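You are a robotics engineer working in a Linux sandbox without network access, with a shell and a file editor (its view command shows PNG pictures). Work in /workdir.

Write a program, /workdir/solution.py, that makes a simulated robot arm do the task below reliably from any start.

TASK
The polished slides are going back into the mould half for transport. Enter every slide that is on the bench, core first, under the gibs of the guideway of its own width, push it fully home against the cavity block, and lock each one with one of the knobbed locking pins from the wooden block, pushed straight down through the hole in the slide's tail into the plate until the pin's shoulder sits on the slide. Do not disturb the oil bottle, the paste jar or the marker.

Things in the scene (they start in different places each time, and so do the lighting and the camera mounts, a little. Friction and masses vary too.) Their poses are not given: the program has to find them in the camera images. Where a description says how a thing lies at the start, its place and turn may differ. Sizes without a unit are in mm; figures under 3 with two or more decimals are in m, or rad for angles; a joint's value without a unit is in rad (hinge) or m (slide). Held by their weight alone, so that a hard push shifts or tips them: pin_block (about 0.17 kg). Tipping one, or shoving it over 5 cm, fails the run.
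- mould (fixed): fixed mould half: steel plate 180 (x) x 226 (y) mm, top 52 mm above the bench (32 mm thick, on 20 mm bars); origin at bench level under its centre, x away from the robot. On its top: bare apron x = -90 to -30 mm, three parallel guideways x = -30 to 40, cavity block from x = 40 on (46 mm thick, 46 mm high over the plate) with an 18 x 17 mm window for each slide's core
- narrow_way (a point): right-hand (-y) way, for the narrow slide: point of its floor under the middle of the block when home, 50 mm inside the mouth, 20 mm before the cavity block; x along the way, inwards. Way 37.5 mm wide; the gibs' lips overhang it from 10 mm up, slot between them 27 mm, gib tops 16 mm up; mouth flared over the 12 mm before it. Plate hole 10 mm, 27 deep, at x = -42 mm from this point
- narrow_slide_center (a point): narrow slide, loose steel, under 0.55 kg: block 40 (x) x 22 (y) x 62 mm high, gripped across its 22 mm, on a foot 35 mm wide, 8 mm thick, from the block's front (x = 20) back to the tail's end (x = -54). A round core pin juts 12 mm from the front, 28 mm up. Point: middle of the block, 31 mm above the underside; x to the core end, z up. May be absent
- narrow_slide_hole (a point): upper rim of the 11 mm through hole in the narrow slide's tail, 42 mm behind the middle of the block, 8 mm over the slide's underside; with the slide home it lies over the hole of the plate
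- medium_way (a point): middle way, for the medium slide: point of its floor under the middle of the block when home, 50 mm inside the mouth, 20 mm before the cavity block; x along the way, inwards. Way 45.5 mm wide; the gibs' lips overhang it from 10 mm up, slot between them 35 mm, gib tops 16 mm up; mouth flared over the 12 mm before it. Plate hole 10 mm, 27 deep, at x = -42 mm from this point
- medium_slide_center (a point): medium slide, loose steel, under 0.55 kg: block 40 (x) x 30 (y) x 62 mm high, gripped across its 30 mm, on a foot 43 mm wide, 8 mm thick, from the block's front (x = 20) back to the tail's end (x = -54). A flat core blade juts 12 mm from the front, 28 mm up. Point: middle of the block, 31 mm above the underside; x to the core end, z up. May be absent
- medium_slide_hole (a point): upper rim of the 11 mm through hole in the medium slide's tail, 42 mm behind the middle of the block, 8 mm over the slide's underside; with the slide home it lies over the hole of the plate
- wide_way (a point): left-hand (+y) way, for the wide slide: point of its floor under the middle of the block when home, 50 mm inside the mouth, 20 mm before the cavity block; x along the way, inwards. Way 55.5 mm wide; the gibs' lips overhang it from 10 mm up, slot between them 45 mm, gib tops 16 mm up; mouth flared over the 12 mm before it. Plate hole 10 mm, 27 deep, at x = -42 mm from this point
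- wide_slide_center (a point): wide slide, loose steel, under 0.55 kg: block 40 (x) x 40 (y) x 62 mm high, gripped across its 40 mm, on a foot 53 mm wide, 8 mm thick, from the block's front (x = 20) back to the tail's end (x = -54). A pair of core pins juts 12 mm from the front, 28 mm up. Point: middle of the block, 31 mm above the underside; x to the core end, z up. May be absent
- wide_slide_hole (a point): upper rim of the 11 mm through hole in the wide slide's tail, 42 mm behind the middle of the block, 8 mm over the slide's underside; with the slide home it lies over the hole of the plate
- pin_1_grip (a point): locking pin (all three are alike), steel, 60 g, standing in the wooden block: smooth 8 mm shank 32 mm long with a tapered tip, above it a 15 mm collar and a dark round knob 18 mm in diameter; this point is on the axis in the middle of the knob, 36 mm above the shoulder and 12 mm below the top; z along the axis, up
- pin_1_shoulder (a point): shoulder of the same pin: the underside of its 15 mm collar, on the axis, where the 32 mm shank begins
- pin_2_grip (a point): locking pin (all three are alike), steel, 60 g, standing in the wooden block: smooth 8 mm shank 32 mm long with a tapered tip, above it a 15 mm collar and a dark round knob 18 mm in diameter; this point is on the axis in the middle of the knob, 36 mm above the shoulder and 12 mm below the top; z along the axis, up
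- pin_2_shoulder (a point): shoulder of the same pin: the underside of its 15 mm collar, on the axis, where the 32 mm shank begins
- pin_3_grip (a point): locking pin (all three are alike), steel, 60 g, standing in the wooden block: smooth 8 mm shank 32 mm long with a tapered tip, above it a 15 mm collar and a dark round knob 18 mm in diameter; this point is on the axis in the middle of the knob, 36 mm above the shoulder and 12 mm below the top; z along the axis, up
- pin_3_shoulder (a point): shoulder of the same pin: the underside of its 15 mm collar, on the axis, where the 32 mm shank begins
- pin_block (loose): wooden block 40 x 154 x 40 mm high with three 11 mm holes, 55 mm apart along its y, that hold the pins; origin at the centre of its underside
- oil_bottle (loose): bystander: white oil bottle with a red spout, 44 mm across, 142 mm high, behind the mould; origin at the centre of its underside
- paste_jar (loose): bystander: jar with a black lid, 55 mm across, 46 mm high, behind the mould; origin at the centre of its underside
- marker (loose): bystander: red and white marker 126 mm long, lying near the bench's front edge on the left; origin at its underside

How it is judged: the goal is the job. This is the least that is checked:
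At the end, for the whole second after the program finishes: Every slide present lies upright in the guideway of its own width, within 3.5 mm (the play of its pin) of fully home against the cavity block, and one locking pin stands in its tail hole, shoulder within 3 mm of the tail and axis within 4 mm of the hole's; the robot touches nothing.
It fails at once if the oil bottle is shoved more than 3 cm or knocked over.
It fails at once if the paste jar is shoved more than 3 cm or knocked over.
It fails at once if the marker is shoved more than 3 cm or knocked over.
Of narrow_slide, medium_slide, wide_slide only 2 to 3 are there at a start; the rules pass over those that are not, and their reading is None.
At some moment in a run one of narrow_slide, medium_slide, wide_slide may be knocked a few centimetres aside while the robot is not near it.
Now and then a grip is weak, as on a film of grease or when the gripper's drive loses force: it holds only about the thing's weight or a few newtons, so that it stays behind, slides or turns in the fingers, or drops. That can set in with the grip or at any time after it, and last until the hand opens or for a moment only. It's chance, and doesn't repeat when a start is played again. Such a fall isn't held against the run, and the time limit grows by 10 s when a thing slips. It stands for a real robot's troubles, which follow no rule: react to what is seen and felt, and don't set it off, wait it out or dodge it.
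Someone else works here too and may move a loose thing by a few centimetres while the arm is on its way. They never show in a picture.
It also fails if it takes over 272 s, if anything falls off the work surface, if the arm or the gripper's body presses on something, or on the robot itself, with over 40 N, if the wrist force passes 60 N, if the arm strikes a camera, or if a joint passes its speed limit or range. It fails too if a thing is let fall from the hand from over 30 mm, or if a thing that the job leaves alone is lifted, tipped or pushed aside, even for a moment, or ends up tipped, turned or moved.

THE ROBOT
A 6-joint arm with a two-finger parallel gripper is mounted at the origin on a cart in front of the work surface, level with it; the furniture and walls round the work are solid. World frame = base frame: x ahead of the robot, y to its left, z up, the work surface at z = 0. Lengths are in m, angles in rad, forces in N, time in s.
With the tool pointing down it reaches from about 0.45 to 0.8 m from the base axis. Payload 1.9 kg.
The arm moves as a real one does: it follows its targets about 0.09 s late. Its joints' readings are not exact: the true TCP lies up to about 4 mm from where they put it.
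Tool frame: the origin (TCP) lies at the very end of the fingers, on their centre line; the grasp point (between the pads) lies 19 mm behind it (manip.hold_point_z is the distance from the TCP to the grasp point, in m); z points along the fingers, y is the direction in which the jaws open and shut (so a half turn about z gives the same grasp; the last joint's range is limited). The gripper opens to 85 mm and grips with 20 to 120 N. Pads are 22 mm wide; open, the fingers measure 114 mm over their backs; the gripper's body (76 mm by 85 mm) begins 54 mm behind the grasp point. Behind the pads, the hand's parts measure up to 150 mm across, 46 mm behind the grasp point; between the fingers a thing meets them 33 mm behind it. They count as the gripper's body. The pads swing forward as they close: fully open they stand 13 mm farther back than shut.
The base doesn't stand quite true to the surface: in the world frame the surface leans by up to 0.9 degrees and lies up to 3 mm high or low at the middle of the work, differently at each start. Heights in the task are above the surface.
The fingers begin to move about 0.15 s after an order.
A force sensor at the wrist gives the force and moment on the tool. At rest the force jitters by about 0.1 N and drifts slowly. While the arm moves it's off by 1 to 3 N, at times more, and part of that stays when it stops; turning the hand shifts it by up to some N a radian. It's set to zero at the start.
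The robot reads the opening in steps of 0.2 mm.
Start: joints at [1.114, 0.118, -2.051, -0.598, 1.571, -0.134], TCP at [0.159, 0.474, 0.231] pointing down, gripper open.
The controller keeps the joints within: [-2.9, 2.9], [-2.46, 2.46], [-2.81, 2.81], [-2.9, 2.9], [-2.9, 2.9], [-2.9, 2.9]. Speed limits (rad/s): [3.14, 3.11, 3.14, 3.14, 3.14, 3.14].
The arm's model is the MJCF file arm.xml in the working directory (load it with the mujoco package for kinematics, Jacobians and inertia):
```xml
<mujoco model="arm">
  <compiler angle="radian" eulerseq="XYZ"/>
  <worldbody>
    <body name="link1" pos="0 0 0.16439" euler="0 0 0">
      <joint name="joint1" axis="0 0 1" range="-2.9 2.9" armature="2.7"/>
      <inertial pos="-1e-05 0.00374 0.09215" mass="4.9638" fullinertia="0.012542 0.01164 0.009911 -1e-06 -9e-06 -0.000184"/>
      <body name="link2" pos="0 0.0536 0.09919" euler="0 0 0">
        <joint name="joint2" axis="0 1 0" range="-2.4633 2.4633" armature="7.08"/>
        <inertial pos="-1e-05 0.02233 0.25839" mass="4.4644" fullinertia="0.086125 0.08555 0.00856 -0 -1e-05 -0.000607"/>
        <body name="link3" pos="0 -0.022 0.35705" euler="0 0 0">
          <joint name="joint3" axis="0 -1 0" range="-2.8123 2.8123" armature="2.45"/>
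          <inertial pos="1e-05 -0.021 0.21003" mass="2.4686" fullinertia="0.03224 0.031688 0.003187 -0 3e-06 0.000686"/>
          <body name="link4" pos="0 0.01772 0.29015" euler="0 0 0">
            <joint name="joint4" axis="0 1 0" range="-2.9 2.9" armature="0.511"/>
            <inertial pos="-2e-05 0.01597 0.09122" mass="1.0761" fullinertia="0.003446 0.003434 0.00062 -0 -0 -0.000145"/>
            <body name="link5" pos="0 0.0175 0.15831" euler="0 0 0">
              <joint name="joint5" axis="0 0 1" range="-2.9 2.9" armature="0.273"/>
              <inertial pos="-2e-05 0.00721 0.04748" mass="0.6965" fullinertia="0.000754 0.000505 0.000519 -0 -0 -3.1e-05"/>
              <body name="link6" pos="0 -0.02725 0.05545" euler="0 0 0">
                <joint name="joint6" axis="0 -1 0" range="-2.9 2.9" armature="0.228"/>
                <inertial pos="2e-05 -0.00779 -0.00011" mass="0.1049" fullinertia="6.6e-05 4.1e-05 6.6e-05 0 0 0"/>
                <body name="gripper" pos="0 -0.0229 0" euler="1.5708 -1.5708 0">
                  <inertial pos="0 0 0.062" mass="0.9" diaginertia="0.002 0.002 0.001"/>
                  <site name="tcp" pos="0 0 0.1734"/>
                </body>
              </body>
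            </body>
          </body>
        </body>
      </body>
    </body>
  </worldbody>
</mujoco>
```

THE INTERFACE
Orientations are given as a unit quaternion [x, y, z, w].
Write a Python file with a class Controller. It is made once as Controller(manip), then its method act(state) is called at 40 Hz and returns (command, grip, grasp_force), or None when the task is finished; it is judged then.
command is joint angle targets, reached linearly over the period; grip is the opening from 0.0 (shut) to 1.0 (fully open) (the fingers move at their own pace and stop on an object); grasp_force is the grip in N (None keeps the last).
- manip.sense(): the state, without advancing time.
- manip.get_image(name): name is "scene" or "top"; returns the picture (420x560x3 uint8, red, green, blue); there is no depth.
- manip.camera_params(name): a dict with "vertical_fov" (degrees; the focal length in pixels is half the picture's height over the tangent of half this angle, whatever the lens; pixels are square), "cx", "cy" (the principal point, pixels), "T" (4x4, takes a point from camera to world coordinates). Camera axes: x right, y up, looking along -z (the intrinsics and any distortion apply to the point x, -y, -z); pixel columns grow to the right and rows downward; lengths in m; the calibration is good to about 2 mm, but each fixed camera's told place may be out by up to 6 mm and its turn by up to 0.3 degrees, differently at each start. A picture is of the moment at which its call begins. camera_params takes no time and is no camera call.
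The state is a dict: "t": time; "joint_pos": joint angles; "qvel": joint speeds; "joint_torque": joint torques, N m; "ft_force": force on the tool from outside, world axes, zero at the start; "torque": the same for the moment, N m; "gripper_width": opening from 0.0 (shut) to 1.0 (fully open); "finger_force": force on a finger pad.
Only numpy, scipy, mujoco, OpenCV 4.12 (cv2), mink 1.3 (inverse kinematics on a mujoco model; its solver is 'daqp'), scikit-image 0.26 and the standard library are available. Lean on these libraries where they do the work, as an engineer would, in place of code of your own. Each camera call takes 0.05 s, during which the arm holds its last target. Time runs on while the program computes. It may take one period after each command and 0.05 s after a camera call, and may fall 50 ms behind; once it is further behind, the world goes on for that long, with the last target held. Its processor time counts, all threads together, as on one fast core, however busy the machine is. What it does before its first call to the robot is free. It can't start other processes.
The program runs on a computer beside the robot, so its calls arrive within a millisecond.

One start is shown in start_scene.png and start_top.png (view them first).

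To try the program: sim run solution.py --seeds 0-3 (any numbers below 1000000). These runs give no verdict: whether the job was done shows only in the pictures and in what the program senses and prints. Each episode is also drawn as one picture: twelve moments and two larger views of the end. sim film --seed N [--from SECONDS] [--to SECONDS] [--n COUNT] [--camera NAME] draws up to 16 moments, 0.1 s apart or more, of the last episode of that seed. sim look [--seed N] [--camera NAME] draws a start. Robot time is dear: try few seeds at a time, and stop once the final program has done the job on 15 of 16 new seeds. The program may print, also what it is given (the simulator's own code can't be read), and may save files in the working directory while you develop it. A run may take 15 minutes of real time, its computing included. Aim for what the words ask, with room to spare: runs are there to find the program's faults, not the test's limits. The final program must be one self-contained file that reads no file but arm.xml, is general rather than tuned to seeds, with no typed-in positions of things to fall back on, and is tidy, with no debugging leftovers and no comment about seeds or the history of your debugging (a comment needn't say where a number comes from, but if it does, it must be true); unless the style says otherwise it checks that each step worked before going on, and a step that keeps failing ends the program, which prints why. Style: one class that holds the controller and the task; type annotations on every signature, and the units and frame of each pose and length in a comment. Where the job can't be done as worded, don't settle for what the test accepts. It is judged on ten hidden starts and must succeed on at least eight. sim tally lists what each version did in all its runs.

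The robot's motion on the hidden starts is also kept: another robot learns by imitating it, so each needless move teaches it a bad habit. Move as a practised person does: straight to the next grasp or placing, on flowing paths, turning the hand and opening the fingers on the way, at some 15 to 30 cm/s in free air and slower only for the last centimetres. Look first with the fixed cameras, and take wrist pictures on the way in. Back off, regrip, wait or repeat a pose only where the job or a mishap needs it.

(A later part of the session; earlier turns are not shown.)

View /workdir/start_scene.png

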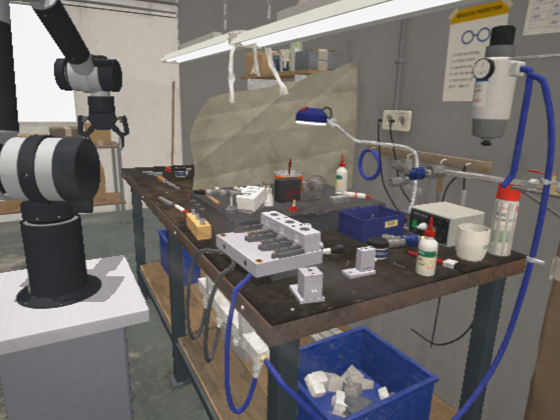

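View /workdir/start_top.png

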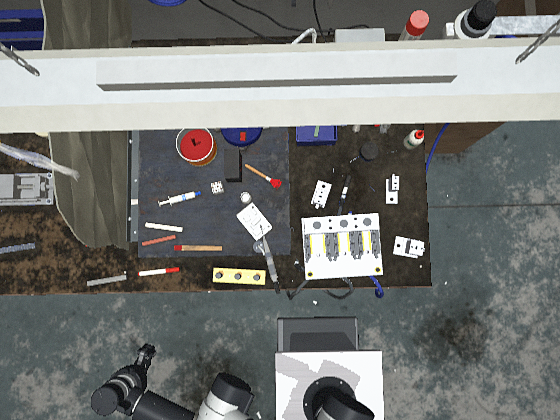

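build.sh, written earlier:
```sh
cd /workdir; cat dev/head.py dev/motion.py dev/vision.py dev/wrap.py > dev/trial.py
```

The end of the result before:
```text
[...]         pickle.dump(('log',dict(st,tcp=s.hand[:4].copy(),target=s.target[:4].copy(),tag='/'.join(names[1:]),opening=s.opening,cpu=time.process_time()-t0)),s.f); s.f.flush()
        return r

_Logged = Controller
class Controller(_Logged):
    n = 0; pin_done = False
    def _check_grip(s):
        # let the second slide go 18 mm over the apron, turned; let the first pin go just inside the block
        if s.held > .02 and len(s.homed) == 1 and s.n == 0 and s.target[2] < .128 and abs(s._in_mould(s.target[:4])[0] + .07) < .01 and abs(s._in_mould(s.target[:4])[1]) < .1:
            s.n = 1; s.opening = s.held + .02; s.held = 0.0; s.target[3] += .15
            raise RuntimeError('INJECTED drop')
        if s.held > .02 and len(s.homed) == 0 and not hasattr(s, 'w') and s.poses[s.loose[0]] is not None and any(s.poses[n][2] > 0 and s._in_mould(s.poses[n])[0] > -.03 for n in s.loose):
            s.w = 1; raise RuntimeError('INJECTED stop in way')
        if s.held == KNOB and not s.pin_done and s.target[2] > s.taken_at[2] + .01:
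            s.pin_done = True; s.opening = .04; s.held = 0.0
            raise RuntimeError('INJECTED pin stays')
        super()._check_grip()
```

```bash
cd /workdir; cat dev/head.py dev/motion.py | sed -n 252,482p
```

```bash
cd /workdir; sed -n 252,335p dev/vision.py; sim tally; ls -t logs | head -3
```

```text
                return best
        raise RuntimeError("it is boxed in")

    def _shift(self, name: str) -> Steps:
        """Move a slide a little to where it can be taken properly, and let go of it there; true
        if that has centred it along its length."""
        pick, width, self.opening, goal = self._plan_shift(name)
        slide = self.poses[name]
        self.dbg('shift', name, width, self.opening, goal - slide)
        top = self._to_arm(slide[:3])[2] + SLIDE_TOP - pick[2]
        if not (yield from self._approach(name, pick, top)):
            return False
        self.unsure.add(name)
        yield from self._grasp(width)
        end = pick + np.r_[goal - slide, 0]
        path = self._timed(np.array([pick, pick + 0.004 * UP, end + 0.004 * UP]), CREEP)
        if not (yield from self._run(path)):
            raise RuntimeError("the slide struck something")
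        yield from self._lower(end[2] - 0.003)
        yield from self._release(width + 0.020)
        self.poses[name] = goal
        self.pictures.pop(name, None)
        if not self.slipped:
            self.unsure.discard(name)
        return not self.slipped and abs(np.sin(pick[3] - slide[3])) > 0.9

    def _set_on_apron(self, name: str, entry: Array) -> Steps:
        """Carry the held slide to the front of its way and lower it until it touches the plate."""
        span = np.r_[0, 0, (entry - self.target)[:2]]
        margin = 0.002 + 2 * self._doubt(span)
        try:
            path = yield from self._lift(entry + margin * UP, SLIDE_GRIP[2], 0.0, name)
            low = np.flatnonzero(path[:, 2] > min(entry[2] + 0.045, path[:, 2].max() - 0.005))[-1]
            free = yield from self._run(path[:low])
            if free and self.slipped:       # it may hang lower than it did
                path = self._timed(path[low - 1:], CREEP, GENTLE)
                low = 0
            free = free and (yield from self._run(path[low:]))
            if free and not (yield from self._lower(entry[2] - 0.012)):
                raise RuntimeError("the slide did not meet the apron")
        finally:
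            if not self.held:       # it lies about where the hand lost it
                self.poses[name] = np.r_[self.hand[:2], 0.0, self.poses[name][3]]
        if np.linalg.norm(self.hand[:2] - entry[:2]) > 0.010:
            raise RuntimeError("the slide struck something")
        self.poses[name], self.taken_at = self._way_pose(name, ENTRY_X), entry
        early = self.hand[2] - entry[2]
        self.dbg('landed', early * 1e3, margin * 1e3)
        if self.slipped or early > margin:
            yield from self._regrip(entry)
            self.slipped = True
        else:
            self._learn(span, span @ self.offset + early, 0.0012)

    def _push_home(self, name: str, grip_x: float, lever: Array) -> Steps:
        """Push the held slide home, where the hand should stand grip_x + lever . offset (m) ahead
        of the middle of its block, and learn the frames' offset from where it does stand."""
        home = self._way_pose(name, HOME_X)
        axes = Rotation.from_euler("z", home[3]).as_matrix()
        end = home[:3] + axes[:, 0] * (grip_x + lever @ self.offset)
        doubt = self._doubt(lever)
        for stalls in range(4):
            wrench = yield from self._push(name, end, doubt)
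            contact = self.hand.copy()
            yield self._command(np.r_[contact[:3] - 0.0004 * axes[:, 0], self.target[3:]])
            left = (end - contact[:3]) @ axes[:, 0]
            if left < 0.004 + 2 * doubt:
                break
            # Caught before the mouth, the side force or else the moment tells at which corner;
            # caught further in, it sits askew in the fingers.
            outside = HOME_X - left < MOUTH_X - 0.004
            sideways = wrench[:3] @ axes[:, 1]
            side = np.sign(sideways if abs(sideways) > 5 else -wrench[5]) * outside
            self.dbg('stall', left, wrench, side)
            yield from self._move(self.target + np.r_[axes @ (-0.003, 0.005 * side, 0), 0, 0], 0.03)
            if stalls or not outside:
                yield from self._regrip(self.target)
                self.slipped = True
        else:
            raise RuntimeError("the slide sticks in its way")

        found = (contact[:3] - home[:3]) @ axes
        self._learn(np.r_[axes[:2, 1], 0, 0], found[1], 0.0010)
        if not self.slipped:
            self._learn(lever, found[0] - grip_x, 0.0020)
        self.dbg('home', name, found * 1e3, left * 1e3, doubt * 1e3, lever, self.offset * 1e3)
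        self.poses[name], self.homed[name] = home, found[1]

    def _push(self, name: str, end: Array, doubt: float) -> Steps:
        """Push the held slide along its way, yielding sideways and up, until it is stopped, which
        should be with the hand at end +- doubt (m, arm frame).  Returns the wrench then."""
        axes = Rotation.from_euler("z", self.poses["mould"][3]).as_matrix()
        in_flare = 0.04 if self.homed else 0.02     # m/s; the first slide may miss the flare
        for _ in range(round(10 / DT)):
            self._check_grip()
            wrench = self.wrenches[-1] - self.tare
            force = wrench[:3] @ axes
            if force[0] < -9 - min(abs(force[1]), 8):
                return wrench
            left = (end - self.target[:3]) @ axes[:, 0]
            self.poses[name] = self._way_pose(name, HOME_X - max(left, 0.0))
            if left < -0.005 - 2 * doubt:
                break
            speed = min(np.interp(HOME_X - left - MOUTH_X, (-0.004, 0.006), (in_flare, 0.07)),
                        np.interp(left - 2 * doubt, (0, 0.012), (CREEP, 0.07)))
            speed = min(speed * np.clip(1.4 - np.hypot(*force[:2]) / 9, 0.15, 1), self.speed + 0.008)
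            give = (force - force.clip((0, -2, 1), (0, 2, 6))) * (0, 0.0012, 0.0004)
            yield self._step(axes @ (give + (speed, 0, 0)))
        raise RuntimeError("no stop was felt at home")

    def _to_arm(self, point: Array) -> Array:
        """A point (m) of the seen frame in the arm frame."""
        return point + np.r_[self.offset[:2], self.offset[2:] @ (point[:2] - self.poses["mould"][:2])]

    def _doubt(self, weights: Array) -> float:
        """Standard deviation (m) of a contact foreseen at weights times the frames' offset."""
        return float(np.sqrt(weights @ self.spread @ weights + 0.0017 ** 2))

    def _learn(self, weights: Array, value: float, error: float) -> None:
        """Kalman update: weights times the frames' offset was measured as value +- error (m)."""
        gain = self.spread @ weights / (weights @ self.spread @ weights + error ** 2)
        self.offset += gain * (value - weights @ self.offset)
        self.spread -= np.outer(gain, weights @ self.spread)

    def _lock(self, name: str) -> Steps:
        """Fetch a pin and push it down through the tail of a slide."""
        for _ in range(TRIES):
            if "block" in self.unsure:
                yield from self._find_again("block")
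            if not self.pins:
                raise RuntimeError("no pin is left in the block")
            block = self.poses["block"]
            pick = np.r_[self._to_arm(self._next_pin() + (0, 0, PIN_GRIP)), block[3] + np.pi / 2, 0]
            self.opening = KNOB + 0.022
            if (yield from self._approach("block", pick, PIN_TOP - PIN_GRIP)):
                break
        else:
            raise RuntimeError("the pin block does not stay put")
        picture = self.manip.get_image("top")
        self._inspect(picture)
        if self.loose:
            raise RuntimeError("a slide has been shifted")
        self.unsure.add("block")
        yield from self._grasp(KNOB)

        home = self.poses[name]
        hole = np.array([HOLE_X + self._heading(home)[:2] @ self.offset[:2], self.homed[name], 0])
        aim = self._place(home, hole)[:2]
        seat = np.r_[aim + self.pin_shift, self._to_arm(self._knob(name))[2] - PIN_TOP + PIN_GRIP,
                     home[3], 0]
        span = np.r_[0, 0, (seat - pick)[:2]]
        margin = 0.001 + 2 * self._doubt(span)
        path = yield from self._lift(seat + (SHANK + max(margin, 0.005)) * UP, SHANK + PIN_GRIP, SHANK)
        moment = self._last_sight(path, self._silhouette("top", self.shapes[name], home, 2), 0.99)
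        if not (yield from self._run(path[:moment])):
            raise RuntimeError("the pin struck something")
        self._inspect(self.manip.get_image("top"))
        if name in self.loose:
            yield from self._brake(path[moment:])
            raise RuntimeError("the slide has been shifted")
        if not (yield from self._run(path[moment:])) and self.hand[2] > seat[2] + SHANK + 0.020:
            raise RuntimeError("the pin struck something")
        yield from self._seat_pin(seat, margin)
        self.dbg('pin', name, (self.target[:2] - aim) * 1e3, (self.hand[2] - seat[2]) * 1e3, margin * 1e3, self.slipped)
        if not self.slipped:
            self.pin_shift = self.target[:2] - aim
            self._learn(span, span @ self.offset + self.hand[2] - seat[2], 0.0012)
        self.pins.pop(0)
        self.locked[name] = picture
        yield from self._release(KNOB + 0.022, look=True)

    def _seat_pin(self, seat: Array, margin: float) -> Steps:
        """Lower the held pin to the hand pose seat, whose height is good to margin (m); where its
        tip lands beside the hole, feel for the hole close by."""
        axes = Rotation.from_euler("z", seat[3]).as_matrix()
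        shifts = [(3.5, 0), (-3.5, 0), (7, 0), (-7, 0), (2, 3.5), (2, -3.5), (-2, 3.5), (-2, -3.5),
                  (6, 3.5), (6, -3.5), (-6, 3.5), (-6, -3.5), (10, 0), (-10, 0)]    # mm, mould axes
        rim = seat[2] + SHANK
        for shift in shifts:
            quick = seat[2] + margin, rim - margin
            touched = yield from self._lower(seat[2] - 0.015, quick, 6.0)
            short = self.hand[2] - seat[2]
            self.dbg('touch', short * 1e3, touched, self.wrenches[-1] - self.tare)
            if short < (0.018 if self.slipped else 0.011):
                self.slipped |= not touched
                return
            if short > SHANK - TAIL_TOP / 2 - margin or self.slipped:
                aside = seat[:3] + 1e-3 * axes @ (*shift, 0)
            else:
                aside = self.hand[:3] + 0.002 * axes[:, 0]
            above = self.target + 0.003 * UP
            yield from self._run(self._timed(np.array([self.target, above,
                                                       np.r_[aside[:2], above[2:]]]), 0.0, 0.04))
        raise RuntimeError("the pin does not find its hole")

    def _finish(self) -> Steps:
        """Withdraw the hand and check the work; true if all is well."""
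        yield from self._make_way([self._knob(name) for name in list(self.locked)[-1:]], 0.012)
        self._inspect(self.manip.get_image("top"))
        return not self.loose and len(self.locked) == len(self.homed)

    # ------------------------------------------------------------------ handling

    def _approach(self, name: str, pick: Array, top: float) -> Steps:
        """Bring the open hand to pick, round a thing whose top is top (m) over the grasp point.

        The thing is looked at once more, as late as the arm leaves it in sight; false if it has
        moved.  From its top on the hand goes gently, in case it has moved unseen.
        """
        level = pick[2] + top + FINGER_TIP      # the finger ends pass the top here
        route = self._route(pick, FINGER_TIP, level + 0.045)
        path = self._timed(route, gently=(0.0, level + 0.007 - pick[2]))
        if name in self.pictures:
            high = np.flatnonzero(path[:, 2] > level + 0.025)[-1]
            outline = self._silhouette("top", self._loose_shape(name), self.poses[name], 0)
            moment = self._last_sight(path[:high], outline, 0.25)
            if not (yield from self._run(path[:moment])):
                raise RuntimeError("the hand struck something")
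            path = path[moment:]
            if self._has_moved(name, self.manip.get_image("top")):
                yield from self._brake(path)
                if not self._follow(name, self.manip.get_image("top")):
                    self.unsure.add(name)
                return False
        if (yield from self._run(path)):
            return True
        # If the thing turns out to be where it was, the finger met something beside it.
        force, moment = np.split(self.wrenches[-1], 2)
        side = np.sign((moment - np.cross(-SENSOR * UP[:3], force)) @ self._heading(pick))
        finger = self._place(self.hand, (0, side * (self.opening / 2 + 0.028), -FINGER_TIP))
        before = self.poses[name]
```

```text
        lid, cap = tint * (green < 100), ((red - green) / (red + green + 10)).clip(0.1, 0.5)
        # What shows, its diameter and height; the thing's radius and height (m).
        for image, size, z, radius, top in ((lid, 0.057, 0.035, 0.029, 0.046),
                                            (cap, 0.026, 0.115, 0.025, 0.142)):
            pixels = size / 2 / 0.003
            ticks = np.arange(-round(pixels) - 4, round(pixels) + 5)
            disc = np.float32(pixels + 0.5 - np.hypot(ticks[:, None], ticks)).clip(0, 1)
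            score = np.pad(cv2.matchTemplate(image, disc, cv2.TM_CCOEFF_NORMED), ticks[-1])
            zone = self._sector((0.62, 0.85), (-0.45, 0.05), z)
            _, best, _, pixel = cv2.minMaxLoc(score, zone.astype(np.uint8))
            self.dbg('round', round(best, 2), self._under(np.array(pixel), z))
            if best > 0.55:
                self.fixtures.append((self._under(np.array(pixel), z), (0, 0, 0, 0), radius, top))

    def _uncovered(self, joints: Array) -> Array:
        """Mask of the top picture's pixels that the robot leaves free at the joint angles (rad)."""
        self.data.qpos[:] = joints
        mujoco.mj_kinematics(self.model, self.data)
        link, tcp = self.data.xpos, self.data.site_xpos[0]
        _, across, down = self.data.site_xmat[0].reshape(3, 3).T
        sideways = self.data.xaxis[3]
        rods = [(link[2], link[3], 0.07), (link[4], link[5], 0.035),     # ends and radius, m
                (link[3] - 0.05 * sideways, link[4] - 0.05 * sideways, 0.045),
                (link[4] - 0.08 * sideways, link[4], 0.052),
                (tcp - 0.25 * down, tcp - 0.09 * down, 0.037)]
        half = self.state["gripper_width"] * STROKE / 2
        for side in (across, -across):
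            knuckle = tcp - 0.07 * down + (0.035 + half / 2) * side
            rods += [(tcp - 0.10 * down, knuckle, 0.017),
                     (knuckle, tcp - 0.005 * down + (half + 0.008) * side, 0.012)]
        mask = np.ones(PICTURE, np.uint8)
        to_world, focal, _ = self.cameras["top"]
        for a, b, radius in rods:
            ends = self._project("top", np.array([a, b])).round().astype(int)
            cv2.line(mask, *ends, 0, round(2 * radius * focal / (to_world[2, 3] - max(a[2], b[2])) + 4))
        return mask > 0

    def _view(self, name: str, picture: Array, usable: Array) -> View:
        """A top picture and its usable pixels, made ready for finding the named loose thing."""
        if name == "block":
            wood = self._wood(picture)
            return "top", wood, np.minimum(wood, 0.2), usable
        for other in WIDTH:
            if other != name and other in self.poses and other not in self.unsure:
                usable = usable & ~self._silhouette("top", self.shapes[other], self.poses[other], 1)
        return "top", self._steel(picture), self.background, usable

    def _match(self, view: View, shape: Shape, near: Array, radius: float,
               yaws: Iterable[float]) -> tuple[Array, float, float]:
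        """Search within radius (m) of the pose near, then refine; returns as _fit does."""
        return self._fit([view], shape, self._search([view], shape, near, radius, yaws)[0], 7)

    def _survey(self) -> None:
        """Find the mould, the pin block and the slides."""
        picture, side = (self.manip.get_image(camera) for camera in ("top", "scene"))
        reach = self._sector((0.30, 0.83), (-0.75, 0.9), 0.0)
        image, everywhere = self._steel(picture), np.ones(PICTURE, bool)
        dark = np.minimum(image, 0.25)
        for name, view, shape, areas in (
                ("mould", ("top", image, dark, everywhere), self.shapes["mould"], (1500, 9000)),
                ("block", self._view("block", picture, everywhere), self._loose_shape("block"), (350, 1100))):
            for near in self._blobs((view[1] > 0.5) & reach, *areas, PLATE_TOP):
                pose, _, share = self._match(view, shape, near, 0.045, np.arange(-0.4, 0.41, 0.08))
                if share > 0.5:
                    self.poses[name] = pose
                    break
            else:
                raise RuntimeError(f"the {name} is not to be seen")
        for bounds, top in (((-0.09, 0.09, -0.113, 0.113), PLATE_TOP),
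                            ((-0.043, 0.04, -0.11, 0.11), GIB_TOP),
                            ((0.04, 0.086, -0.108, 0.108), CAVITY_TOP)):
            self.fixtures.append((self.poses["mould"], bounds, 0.0, top))
        self._find_bystanders(picture)

        bench = reach & ~self._silhouette("top", self.shapes["mould"], self.poses["mould"], 1)
        fits = []
        for near in self._blobs((image > 0.5) & bench, 100, 1100, SLIDE_TOP / 2):
            if near[1] < CLUTTER_Y:
                rivals = [self._match(("top", image, dark, bench), self.shapes[name], near, 0.024,
                                      np.arange(0, 2 * np.pi, np.pi / 10)) for name in WIDTH]
                best = int(np.argmax([evidence for _, evidence, _ in rivals]))
                fits.append((*rivals[best], list(WIDTH)[best]))
        self.background = image.copy()
        self.dbg([(f[3], round(f[1]), round(f[2], 2)) for f in fits])
version 1, dev/probe.py: 1 runs, on seeds 0; peak wrist force 0 N, highest fall 0 mm, largest shift of a thing to be left alone 0 mm
version 2, dev/probe.py: 11 runs, on seeds 1-11; peak wrist force 0 N, highest fall 0 mm, largest shift of a thing to be left alone 0 mm
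version 3, dev/v1.py: 2 runs, on seeds 0-1; peak wrist force 63 N, highest fall 0 mm, largest shift of a thing to be left alone 4 mm
version 4, dev/trial.py: 3 runs, on seeds 1-3; peak wrist force 31 N, highest fall 0 mm, largest shift of a thing to be left alone 11 mm
version 5, dev/trial.py: 4 runs, on seeds 4-7; peak wrist force 32 N, highest fall 0 mm, largest shift of a thing to be left alone 3 mm
version 6, dev/trial.py: 8 runs, on seeds 8-15; peak wrist force 56 N, highest fall 16 mm, largest shift of a thing to be left alone 9 mm
version 7, dev/trial.py: 8 runs, on seeds 13,15-21; peak wrist force 42 N, highest fall 0 mm, largest shift of a thing to be left alone 3 mm
version 8, dev/inject.py: 2 runs, on seeds 19,22; peak wrist force 48 N, highest fall 17 mm, largest shift of a thing to be left alone 7 mm
The program as it stands hasn't run.
430489.pkl
387785.pkl
412208.pkl
```

```bash
cd /workdir; cat dev/show.py dev/common.py; for l in 430489 387785; do python - <<E
import sys; sys.path.insert(0,'dev')
from common import *
r=readlog('$l'); print(type(r), len(r), [type(x) for x in r][:4] if len(r)<6 else '')
E
done; ls -t | head
```

```text
import pickle,sys,numpy as np
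np.set_printoptions(linewidth=200,suppress=True,precision=2,floatmode='fixed')
from common import *; d=readlog(sys.argv[1])
a,b,k=float(sys.argv[2]),float(sys.argv[3]),int(sys.argv[4])
for r in [r for r in d['log'] if a<=r['t']<=b][::k]:
    print('%.2f %-8s'%(r['t'],r['tag'][-24:]),'%6.1f %6.1f %6.1f %5.2f'%tuple(r['tcp']*[1e3,1e3,1e3,1]),'| %4.1f %4.1f %4.1f |'%tuple((r['target']-r['tcp'])[:3]*1e3),'%5.1f %5.1f %5.1f'%tuple(r['ft_force']),'| %5.2f %5.2f %5.2f'%tuple(r['torque']),'| w %.1f ff %.1f'%(r['gripper_width']*85,r['finger_force']))
import numpy as np, cv2, pickle, glob, re
def load():
    fs=sorted(glob.glob('/workdir/data/p*.pkl'),key=lambda f:int(re.search(r'/p(\d+)',f).group(1)))
    return [pickle.load(open(f,'rb')) for f in fs]
def proj(p,X):
    f=210/np.tan(np.radians(p['vertical_fov'])/2)
    c=(X-p['T'][:3,3])@p['T'][:3,:3]
    return np.stack([p['cx']+f*c[...,0]/-c[...,2],p['cy']-f*c[...,1]/-c[...,2]],-1)
def rect(im,p,z,x0,x1,y0,y1,res):
    xs=np.arange(x1,x0,-res); ys=np.arange(y1,y0,-res)
    X=np.stack(np.broadcast_arrays(xs[:,None],ys[None,:],z),-1)
    uv=proj(p,X).astype(np.float32)
    return cv2.remap(im,uv[...,0],uv[...,1],cv2.INTER_CUBIC)
def readlog(k):
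    d={'log':[],'pic':[],'cams':[]}
    with open('/workdir/logs/%s.pkl'%k,'rb') as f:
        while True:
            try: a,b=pickle.load(f)
            except Exception: break
            d[a].append(b)
    return d
<class 'dict'> 3 [<class 'str'>, <class 'str'>, <class 'str'>]
<class 'dict'> 3 [<class 'str'>, <class 'str'>, <class 'str'>]
pics
logs
dev
data
arm.xml
start_scene.png
start_top.png
```

```bash
cd /workdir; for l in 430489 387785; do echo $l; python dev/show.py $l 0 100 1 | awk '{if($2!=p)print; p=$2}' | head -40; done
```

```text
430489
0.00 enter/approach/run  158.5  474.0  249.5  1.25 |  0.6 -0.2 -0.0 |   0.0   0.0   0.0 | -0.00  0.00 -0.01 | w 85.1 ff 0.0
5.28 enter/grasp  440.4 -163.3   48.0 -1.51 |  0.5  0.2 -2.0 |   0.2  -0.2  -0.2 | -0.02 -0.01 -0.00 | w 59.9 ff 0.0
5.73 er/set_on_apron/lift/run  440.3 -163.2   45.3 -1.51 |  0.6  0.1  1.4 |   0.6   0.2   2.8 | -0.01 -0.01  0.02 | w 29.6 ff 23.0
5.96 enter/set_on_apron/run  440.0 -163.0   53.2 -1.51 |  0.9 -0.1 20.5 |  -0.2   0.3  -4.7 |  0.01  0.00  0.02 | w 29.6 ff 22.4
7.36 enter/set_on_apron/lower  516.7 -103.1  107.4  0.03 |  1.7  0.5 -4.0 |  -0.3   0.5  -3.7 |  0.01 -0.02  0.02 | w 29.6 ff 22.4
7.96 enter/push_home/push  519.6 -103.1   97.3  0.04 | -0.8  0.5  0.3 |  -2.5   0.9   8.1 | -0.04  0.55 -0.00 | w 29.6 ff 23.7
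9.38 put_back  557.8 -101.1   97.9  0.04 |  5.4  0.3 -0.1 |   0.1  -0.1  -2.2 | -0.01 -0.02  0.00 | w 29.6 ff 22.4
9.48 put_back/lower  563.5 -100.9   97.9  0.04 | -0.3  0.1 -0.5 |   1.4   0.4  -2.5 |  0.01 -0.09  0.00 | w 29.6 ff 22.4
9.63 put_back/release  563.9 -100.8   97.5  0.04 | -0.7 -0.0  0.4 |   1.7   0.9   5.9 |  0.00  0.03  0.01 | w 29.6 ff 23.1
9.86 /find_again/make_way/run  563.8 -100.8   97.2  0.04 | -0.6 -0.0  1.3 |  -0.6   0.4  -0.4 |  0.01  0.03  0.02 | w 39.1 ff 0.0
11.08 nter/find_again/make_way  524.3 -227.6  199.7 -0.19 | -1.2 -4.2  0.3 |  -0.3   0.5   0.4 | -0.02  0.02  0.02 | w 48.0 ff 0.0
11.18 enter/approach/run  523.3 -230.6  200.0 -0.20 |  0.0 -0.5 -0.0 |  -0.5   0.1   0.0 | -0.01  0.01  0.01 | w 48.0 ff 0.0
13.17 enter/grasp  559.0 -100.9  100.2  0.04 |  0.1 -0.0 -2.1 |   0.1   0.3  -0.5 | -0.00 -0.00  0.01 | w 59.9 ff 0.0
13.62 enter/push_home/push  559.0 -100.9   97.5  0.04 |  0.3 -0.1  0.6 |  -0.3   0.2   0.2 | -0.05  0.03  0.01 | w 29.6 ff 23.0
15.14 enter/push_home  611.5  -98.9   97.0  0.04 | -0.4 -0.0  0.0 | -24.3   2.1  19.2 |  0.15  4.18  0.22 | w 29.6 ff 25.8
15.17 enter/release  611.5  -98.9   97.0  0.04 | -0.4  0.0  0.0 | -26.7   3.0  21.7 |  0.33  4.59  0.25 | w 29.6 ff 26.0
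15.39 enter/approach/run  611.5  -98.8   96.8  0.04 | -0.4 -0.1  0.9 |  -0.8   0.4  -0.5 |  0.02  0.04  0.01 | w 39.1 ff 0.0
17.49 enter/grasp  600.4 -266.0   48.2  0.11 |  0.3 -0.0 -2.0 |  -0.6  -0.1  -0.6 | -0.01  0.02  0.01 | w 59.9 ff 0.0
17.87 er/set_on_apron/lift/run  600.4 -266.1   45.5  0.11 |  0.3 -0.0  1.4 |  -0.2   0.4   2.0 | -0.13  0.03  0.01 | w 39.6 ff 24.1
18.09 enter/set_on_apron/run  599.5 -265.6   51.7  0.11 |  1.2 -0.5 22.2 |  -1.0   0.2  -6.6 | -0.01  0.05  0.01 | w 39.6 ff 23.2
19.57 put_back  520.1  -29.1  147.4  0.04 | -0.6  2.9 -20.2 |  -0.9   1.5  -3.6 |  0.08  0.08  0.01 | w 39.6 ff 23.3
19.67 /find_again/make_way/run  517.8  -28.5  128.3  0.13 |  1.7  2.3 -0.4 |  -1.3  -0.0  -7.6 | -0.01  0.07  0.04 | w 39.6 ff 23.2
20.87 nter/find_again/make_way  489.4 -175.6  201.2 -0.10 | -0.8 -3.0 -1.2 |  -0.7  -0.2  -0.2 | -0.03  0.02  0.01 | w 59.9 ff 0.0
20.97 enter/approach/run  488.8 -178.0  201.5 -0.11 | -0.4  0.2 -1.5 |  -0.2   0.1   0.4 | -0.01  0.01  0.01 | w 59.9 ff 0.0
22.87 enter/grasp  435.6  -34.7   48.1  0.03 |  0.4 -0.2 -1.9 |  -0.3  -0.2   0.2 |  0.01 -0.00 -0.00 | w 70.0 ff 0.0
23.32 er/set_on_apron/lift/run  435.4  -34.6   45.4  0.03 |  0.7 -0.2  1.5 |  -0.2   0.2  -0.3 | -0.13  0.04  0.02 | w 39.6 ff 23.1
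23.54 enter/set_on_apron/run  435.0  -34.6   53.4  0.03 |  1.0 -0.3 20.6 |  -0.5  -0.2  -6.1 | -0.00  0.04  0.01 | w 39.6 ff 22.8
24.37 enter/set_on_apron/lower  517.6  -25.6  106.3  0.04 |  1.9 -0.5 -3.0 |   0.2   0.4  -5.7 |  0.01  0.05  0.01 | w 39.6 ff 22.8
24.94 enter/push_home/push  520.9  -26.3   97.7  0.04 | -0.4  0.1  0.3 |  -1.9   0.4   7.4 | -0.09  0.55 -0.01 | w 39.6 ff 24.3
26.92 enter/push_home  605.9  -22.3   97.5  0.04 | -0.4 -0.0  0.0 | -19.3   3.6  10.3 |  0.48  3.45 -0.28 | w 39.6 ff 24.0
26.94 enter/release  605.9  -22.3   97.5  0.04 | -0.5 -0.1  0.0 | -22.5   3.3  10.5 |  0.44  3.98 -0.28 | w 39.6 ff 23.6
27.17 lock/approach/run  606.1  -22.4   97.5  0.04 | -0.6 -0.0  0.7 |  -0.3   0.1   0.0 | -0.03  0.02  0.01 | w 49.1 ff 0.0
30.14 lock/grasp  382.2  313.5   84.3  1.52 |  0.1 -0.1 -2.2 |   0.1  -0.1   0.0 |  0.00  0.00 -0.01 | w 40.0 ff 0.0
30.59 lock/lift/run  382.1  313.4   81.5  1.52 |  0.2  0.0  1.2 |  -0.1  -0.3   0.2 | -0.01  0.01  0.01 | w 17.1 ff 24.3
30.82 put_back  381.4  313.0   86.3  1.52 |  0.9  0.4  6.1 |  -0.3   0.0  -1.3 | -0.01  0.01  0.01 | w 17.1 ff 24.3
30.92 /find_again/make_way/run  381.2  312.9   91.7  1.52 |  1.0  0.5  1.4 |  -0.2  -0.1  -0.3 | -0.02 -0.01  0.00 | w 17.1 ff 24.4
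32.12 lock/find_again/make_way  299.1  393.3  200.9  1.75 | -2.3  2.0 -0.9 |   0.2   0.4  -0.2 |  0.01  0.04  0.01 | w 40.0 ff 0.0
32.22 lock/approach/run  297.1  394.8  200.9  1.75 |  0.2  0.1 -0.9 |   0.1  -0.6  -0.1 | -0.02  0.01  0.01 | w 40.0 ff 0.0
33.84 lock/grasp  379.6  313.6   84.2  1.52 |  0.2 -0.2 -2.2 |  -0.4  -0.2   0.4 | -0.00  0.02  0.02 | w 40.0 ff 0.0
34.29 lock/lift/run  379.7  313.2   81.5  1.52 |  0.1  0.1  1.3 |  -0.4   0.1   0.4 |  0.04  0.03  0.01 | w 17.1 ff 24.2
387785
0.00 enter/shift/approach/run  158.5  474.0  249.5  1.25 |  0.7 -0.1 -0.0 |   0.0   0.0   0.0 |  0.00  0.00  0.01 | w 85.1 ff 0.0
4.55 enter/shift/grasp  654.0    2.2   62.4 -0.29 | -0.1  1.5 -2.4 |   0.1   0.4  -0.3 | -0.01 -0.01 -0.00 | w 70.0 ff 0.0
5.00 enter/shift/run  653.9    3.5   59.6 -0.29 | -0.0  0.1  1.0 |   0.3  -0.7   0.8 | -0.00 -0.02 -0.02 | w 39.5 ff 23.1
5.30 enter/shift/lower  661.0    3.0   64.3 -0.29 |  4.5 -2.7 -0.6 |   0.4  -0.2  -2.3 | -0.01 -0.06 -0.00 | w 39.5 ff 22.6
5.67 enter/shift/release  665.3    2.1   59.7 -0.28 |  0.2 -1.8  0.2 |  -0.3   0.2   2.7 |  0.30 -0.04  0.02 | w 39.5 ff 23.4
5.92 enter/approach/run  665.5    0.6   59.7 -0.29 | -0.0 -0.3  1.0 |  -0.3  -0.1  -0.0 | -0.00 -0.01  0.00 | w 52.5 ff 0.0
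8.22 enter/grasp  666.0    3.2   48.0 -1.86 |  0.3 -0.0 -2.0 |  -0.0  -0.2  -0.4 | -0.00  0.01 -0.00 | w 55.1 ff 0.0
8.65 er/set_on_apron/lift/run  666.0    3.2   45.3 -1.86 |  0.2 -0.0  1.4 |  -0.4   0.0   1.0 | -0.06 -0.03  0.01 | w 29.6 ff 23.2
8.88 enter/set_on_apron/run  665.4    3.3   52.0 -1.86 |  0.9 -0.1 21.8 |  -0.4   0.1  -4.3 | -0.00  0.01  0.00 | w 29.6 ff 22.6
10.80 enter/set_on_apron/lower  435.9    6.6  108.7 -0.12 |  0.6 -3.0 -4.0 |  -0.7   0.3  -4.1 | -0.00 -0.02 -0.00 | w 29.6 ff 22.6
11.35 enter/push_home/push  437.0    3.6   98.7 -0.12 | -0.0 -0.1  0.4 |  -2.3   0.9  12.2 |  0.35  0.64  0.03 | w 29.6 ff 21.9
11.97 enter/push_home  445.3    2.4   99.1 -0.12 | -0.4  0.0  0.0 | -11.9   0.6   7.0 |  0.22  2.40  0.20 | w 29.6 ff 23.2
12.00 enter/push_home/move/run  445.8    2.3   99.2 -0.12 | -1.3 -0.4 -0.2 | -10.1   0.9   3.4 |  0.24  2.10  0.18 | w 29.6 ff 22.9
12.25 enter/push_home/push  443.4   -1.2   99.1 -0.12 | -1.5 -1.1  0.0 |   1.1   0.6   3.3 |  0.25 -0.29  0.00 | w 29.6 ff 22.8
13.45 put_back  471.8   -8.6   99.5 -0.12 |  5.5 -0.1 -0.2 |  -0.3  -1.3  -1.2 | -0.24  0.12  0.00 | w 29.6 ff 22.4
13.55 put_back/lower  477.6   -9.4   99.6 -0.12 | -0.4  0.7 -0.6 |   0.8  -0.7  -3.2 | -0.15 -0.09 -0.00 | w 29.6 ff 22.3
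13.65 put_back/release  478.1   -9.5   99.4 -0.12 | -0.9  0.7  0.2 |  -2.3  -1.2   9.7 | -0.09  0.21  0.01 | w 29.6 ff 23.9
13.88 /find_again/make_way/run  477.8   -9.3   99.0 -0.12 | -0.6  0.6  1.4 |   0.2  -0.1  -0.3 | -0.00 -0.02 -0.00 | w 39.1 ff 0.0
15.12 nter/find_again/make_way  453.9 -146.0  199.5 -0.41 | -0.6 -3.4  0.5 |   0.9  -0.1  -0.5 | -0.07  0.00 -0.01 | w 48.0 ff 0.0
15.22 enter/approach/run  453.1 -148.5  199.5 -0.42 |  0.4 -0.2  0.5 |  -0.2  -0.2  -0.2 | -0.04 -0.00 -0.01 | w 48.0 ff 0.0
17.28 enter/grasp  477.8   -1.4  100.2 -0.12 |  0.1 -0.1 -2.1 |   0.2  -0.3  -0.6 | -0.01  0.00 -0.01 | w 59.9 ff 0.0
17.63 enter/grasp/release  478.3   -6.3   99.0 -0.12 | -0.5  4.8 -0.9 | -15.4 -36.1  33.9 | -7.31  3.13 -0.22 | w 32.6 ff 19.1
17.88 put_back  479.0   -2.4   99.2 -0.12 | -1.2  0.9 -1.2 |   0.4   1.0  -0.6 | -0.04 -0.02 -0.01 | w 43.0 ff 0.3
17.98 /find_again/make_way/run  478.7   -1.5   98.9 -0.12 | -0.9  0.1 -0.1 |  -0.1   0.1  -0.4 | -0.01 -0.01 -0.01 | w 50.6 ff 0.0
19.33 nter/find_again/make_way  447.3 -164.6  198.6 -0.47 | -0.6 -5.0  1.4 |  -0.5   0.1  -1.0 | -0.05 -0.00 -0.01 | w 50.6 ff 0.0
19.43 enter/approach/run  446.7 -167.9  199.2 -0.48 |  0.3 -1.2  0.8 |   0.1  -0.4  -0.3 | -0.03  0.00  0.00 | w 50.6 ff 0.0
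21.57 enter/grasp  478.9   -1.6  100.2 -0.12 |  0.1 -0.0 -2.1 |   0.1   0.0  -0.7 | -0.00  0.00 -0.00 | w 59.9 ff 0.0
21.92 enter/grasp/release  479.3   -6.5   98.8 -0.12 | -0.3  4.9 -0.7 | -15.3 -36.6  34.1 | -7.33  3.06 -0.22 | w 32.4 ff 19.1
22.17 put_back  480.0   -2.7   99.0 -0.12 | -1.0  1.1 -0.9 |   1.1  -0.3  -0.7 | -0.09 -0.02 -0.00 | w 42.8 ff 0.5
22.27 /find_again/make_way/run  479.7   -2.1   98.7 -0.12 | -0.7  0.5  0.2 |   0.3   0.1  -0.7 |  0.01 -0.00 -0.00 | w 50.4 ff 0.0
23.52 nter/find_again/make_way  457.2 -138.5  198.8 -0.41 | -0.1 -4.6  1.2 |  -0.3  -0.8  -0.6 | -0.04  0.01 -0.00 | w 50.4 ff 0.0
23.62 enter/approach/run  456.8 -141.7  199.4 -0.42 |  0.3 -1.0  0.6 |   0.5  -0.0  -0.6 | -0.03  0.01 -0.02 | w 50.4 ff 0.0
25.86 enter/grasp  438.8  -52.5  100.2 -1.68 |  0.1 -0.1 -2.0 |   0.1  -0.2  -0.4 | -0.02  0.00 -0.00 | w 59.9 ff 0.0
27.06 enter/grasp/release  438.8  -52.5   98.1 -1.68 |  0.0 -0.1  0.1 |   0.2  -0.0  -0.3 | -0.01  0.01 -0.00 | w 0.0 ff 0.0
27.48 put_back  438.8  -52.5   98.1 -1.68 |  0.0 -0.1  0.0 |   0.3   0.1  -0.2 | -0.01  0.01  0.01 | w 39.3 ff 0.0
27.58 /find_again/make_way/run  438.8  -52.5   98.1 -1.68 |  0.0 -0.1  0.8 |   0.4  -0.0  -0.2 | -0.01  0.00 -0.01 | w 48.0 ff 0.0
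28.81 nter/find_again/make_way  405.0 -175.4  200.6 -1.96 | -1.3 -4.5 -0.6 |   0.0  -0.9  -0.7 | -0.04  0.02 -0.01 | w 48.0 ff 0.0
28.91 enter/approach/run  404.2 -178.4  201.0 -1.97 | -0.2 -1.2 -1.0 |  -0.3   0.1  -0.1 | -0.03  0.01  0.00 | w 48.0 ff 0.0
31.60 enter/grasp  480.0   -1.7  100.1 -0.12 |  0.1 -0.1 -2.0 |   0.6   0.4  -0.7 | -0.01 -0.01 -0.01 | w 59.9 ff 0.0
31.95 enter/grasp/release  480.6   -6.7   99.0 -0.12 | -0.4  4.9 -0.9 | -15.2 -35.0  35.4 | -7.13  3.14 -0.20 | w 32.6 ff 18.7
```

```bash
cd /tmp; sed -n '/^_Logged = Controller/,$p' /workdir/dev/inject.py > /workdir/dev/inject_tail.py
cat > e5.py <<'E'
from ed import F
m=F('motion.py')
m.r('''            wrench = yield from self._push(name, end, doubt)
            contact''','''            try:
                wrench = yield from self._push(name, end, doubt)
            finally:
                found = (self.hand[:3] - home[:3]) @ axes
                if found[0] > MOUTH_X - HOME_X + 0.012:     # the way has guided the hand
                    self._learn(np.r_[axes[:2, 1], 0, 0], found[1], 0.0010)
            contact''')
m.r('''        found = (contact[:3] - home[:3]) @ axes
        self._learn(np.r_[axes[:2, 1], 0, 0], found[1], 0.0010)
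''','')
m.r('''        """Close the fingers on a thing of the given width (m) and check that it is held."""''',
'''        """Close the fingers on a thing of the given width (m), yielding sideways if it cannot
        shift, and check that it is held."""''')
m.r('''        for _ in range(round(1.2 / DT)):
            yield self._command(self.target)
            squeezed += self.state["finger_force"] > 0.2 * GRIP
''','''        for _ in range(round(1.6 / DT)):
            force = (self.wrenches[-1] - self.tare)[:2]
            excess = force - force.clip(-6, 6)
            yield self._step(np.r_[0.0012 * excess, 0])
            squeezed += self.state["finger_force"] > 0.2 * GRIP and not excess.any()
''')
m.w()
v=F('vision.py')
v.r('''            fits = []
            fit = self._match(view, self.shapes[f"{name} in way"], self._way_pose(name, -0.02),
                              0.045, [self.poses["mould"][3]])
            self.dbg('inway', fit)
            if abs(self._in_mould(fit[0])[1] - WAY_Y[name]) < 0.003:
                fits.append(fit)
            for level in (0.0, PLATE_TOP, GIB_TOP, CAVITY_TOP):
''','''            fit = self._match(view, self.shapes[f"{name} in way"], self._way_pose(name, -0.02),
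                              0.045, [self.poses["mould"][3]])
            self.dbg('inway', fit)
            fits = [fit] if abs(self._in_mould(fit[0])[1] - WAY_Y[name]) < 0.003 else []
            was_under_gibs = near[2] == PLATE_TOP and self._in_mould(near)[0] > MOUTH_X + 0.008
            still_there = was_under_gibs and fits and fit[2] > 0.3
            for level in () if still_there else (0.0, PLATE_TOP, GIB_TOP, CAVITY_TOP):
''')
v.w()
E
python e5.py; cd /workdir; sh dev/build.sh; cat dev/trial.py dev/inject_tail.py > dev/inject.py; sim run dev/inject.py --seeds 19
```

```text
seed 19: ran (71.54 s, 0.79 s of it while the program computed)
  peaks (forces smoothed over 0.04 s; joint_speed as a share of its limit): {'wrist_N': 35.79, 'joint_speed': 0.6}; upsets: ['wide_slide knocked at 12.3 s']
  printed:
    log 387785
       [0.0] [('wide', 343, 0.9), ('medium', 254, 0.81), ('narrow', 216, 0.84)]
       [0.0] shift medium 0.04 0.07 [ 0.012 -0.003  0.     0.   ]
       [11.6] landed -3.258 7.008
       [12.2] stall 0.081 [-15.106  -0.238  17.069   0.191   2.95    0.218] -1.0
    13.7 s, entering the medium slide: INJECTED stop in way
       [15.5] again [(array([ 0.482, -0.002,  0.052, -0.124]), 36.126953125, 0.33045436587250443)]
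       [20.3] home medium [ -4.227 -10.474  45.435] -0.291 1.7 [0. 0. 0. 0.] [-2.711 -8.653  9.943 -0.018]
       [20.4] look wide 536 188 129
       [20.4] follow wide [-30.957 -13.46    0.    108.124] 0.888 1.0
    24.3 s, entering the narrow slide: INJECTED drop
       [25.6] again [(array([ 0.435, -0.067,  0.052,  0.197]), 153.79248046875, 0.6350886147542532)]
       [29.5] landed -0.624 5.401
       [31.6] home narrow [-4.068 -8.994 45.643] -0.775 1.721 [ 0.012 -0.317  0.     0.   ] [-2.623 -8.708  9.959 -0.123]
       [37.6] landed 1.544 8.338
       [40.0] home wide [-2.239 -8.849 48.057] -2.353 2.167 [ 0.293 -0.836  0.     0.   ] [-0.925 -8.959  9.394  3.578]
    43.5 s, locking the wide slide: INJECTED pin stays
       [44.9] again [(array([0.388, 0.293, 0.   , 0.015]), 523.2195892333984, 0.8173380767401871)]
       [44.9] knob 0.0 0.37137002
       [44.9] knob 0.055 0.3362938
       [44.9] knob -0.055 0.26791763
       [50.5] touch 29.46 True [-2.418 -0.588  8.475 -0.024  0.428  0.017]
       [51.0] touch 30.323 True [-1.455  0.324 10.588 -0.028  0.42  -0.009]
       [52.7] pin wide [-3.474  0.424] -1.603 4.713 False
       [61.0] pin medium [-3.474  0.921] -1.602 4.987 False
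       [68.9] pin narrow [-3.474  0.921] -0.683 4.666 False
    done: wide, medium, narrow home and locked
seed 19 drawn, picture: /workdir/pics/film_40_19.png
1 run
```

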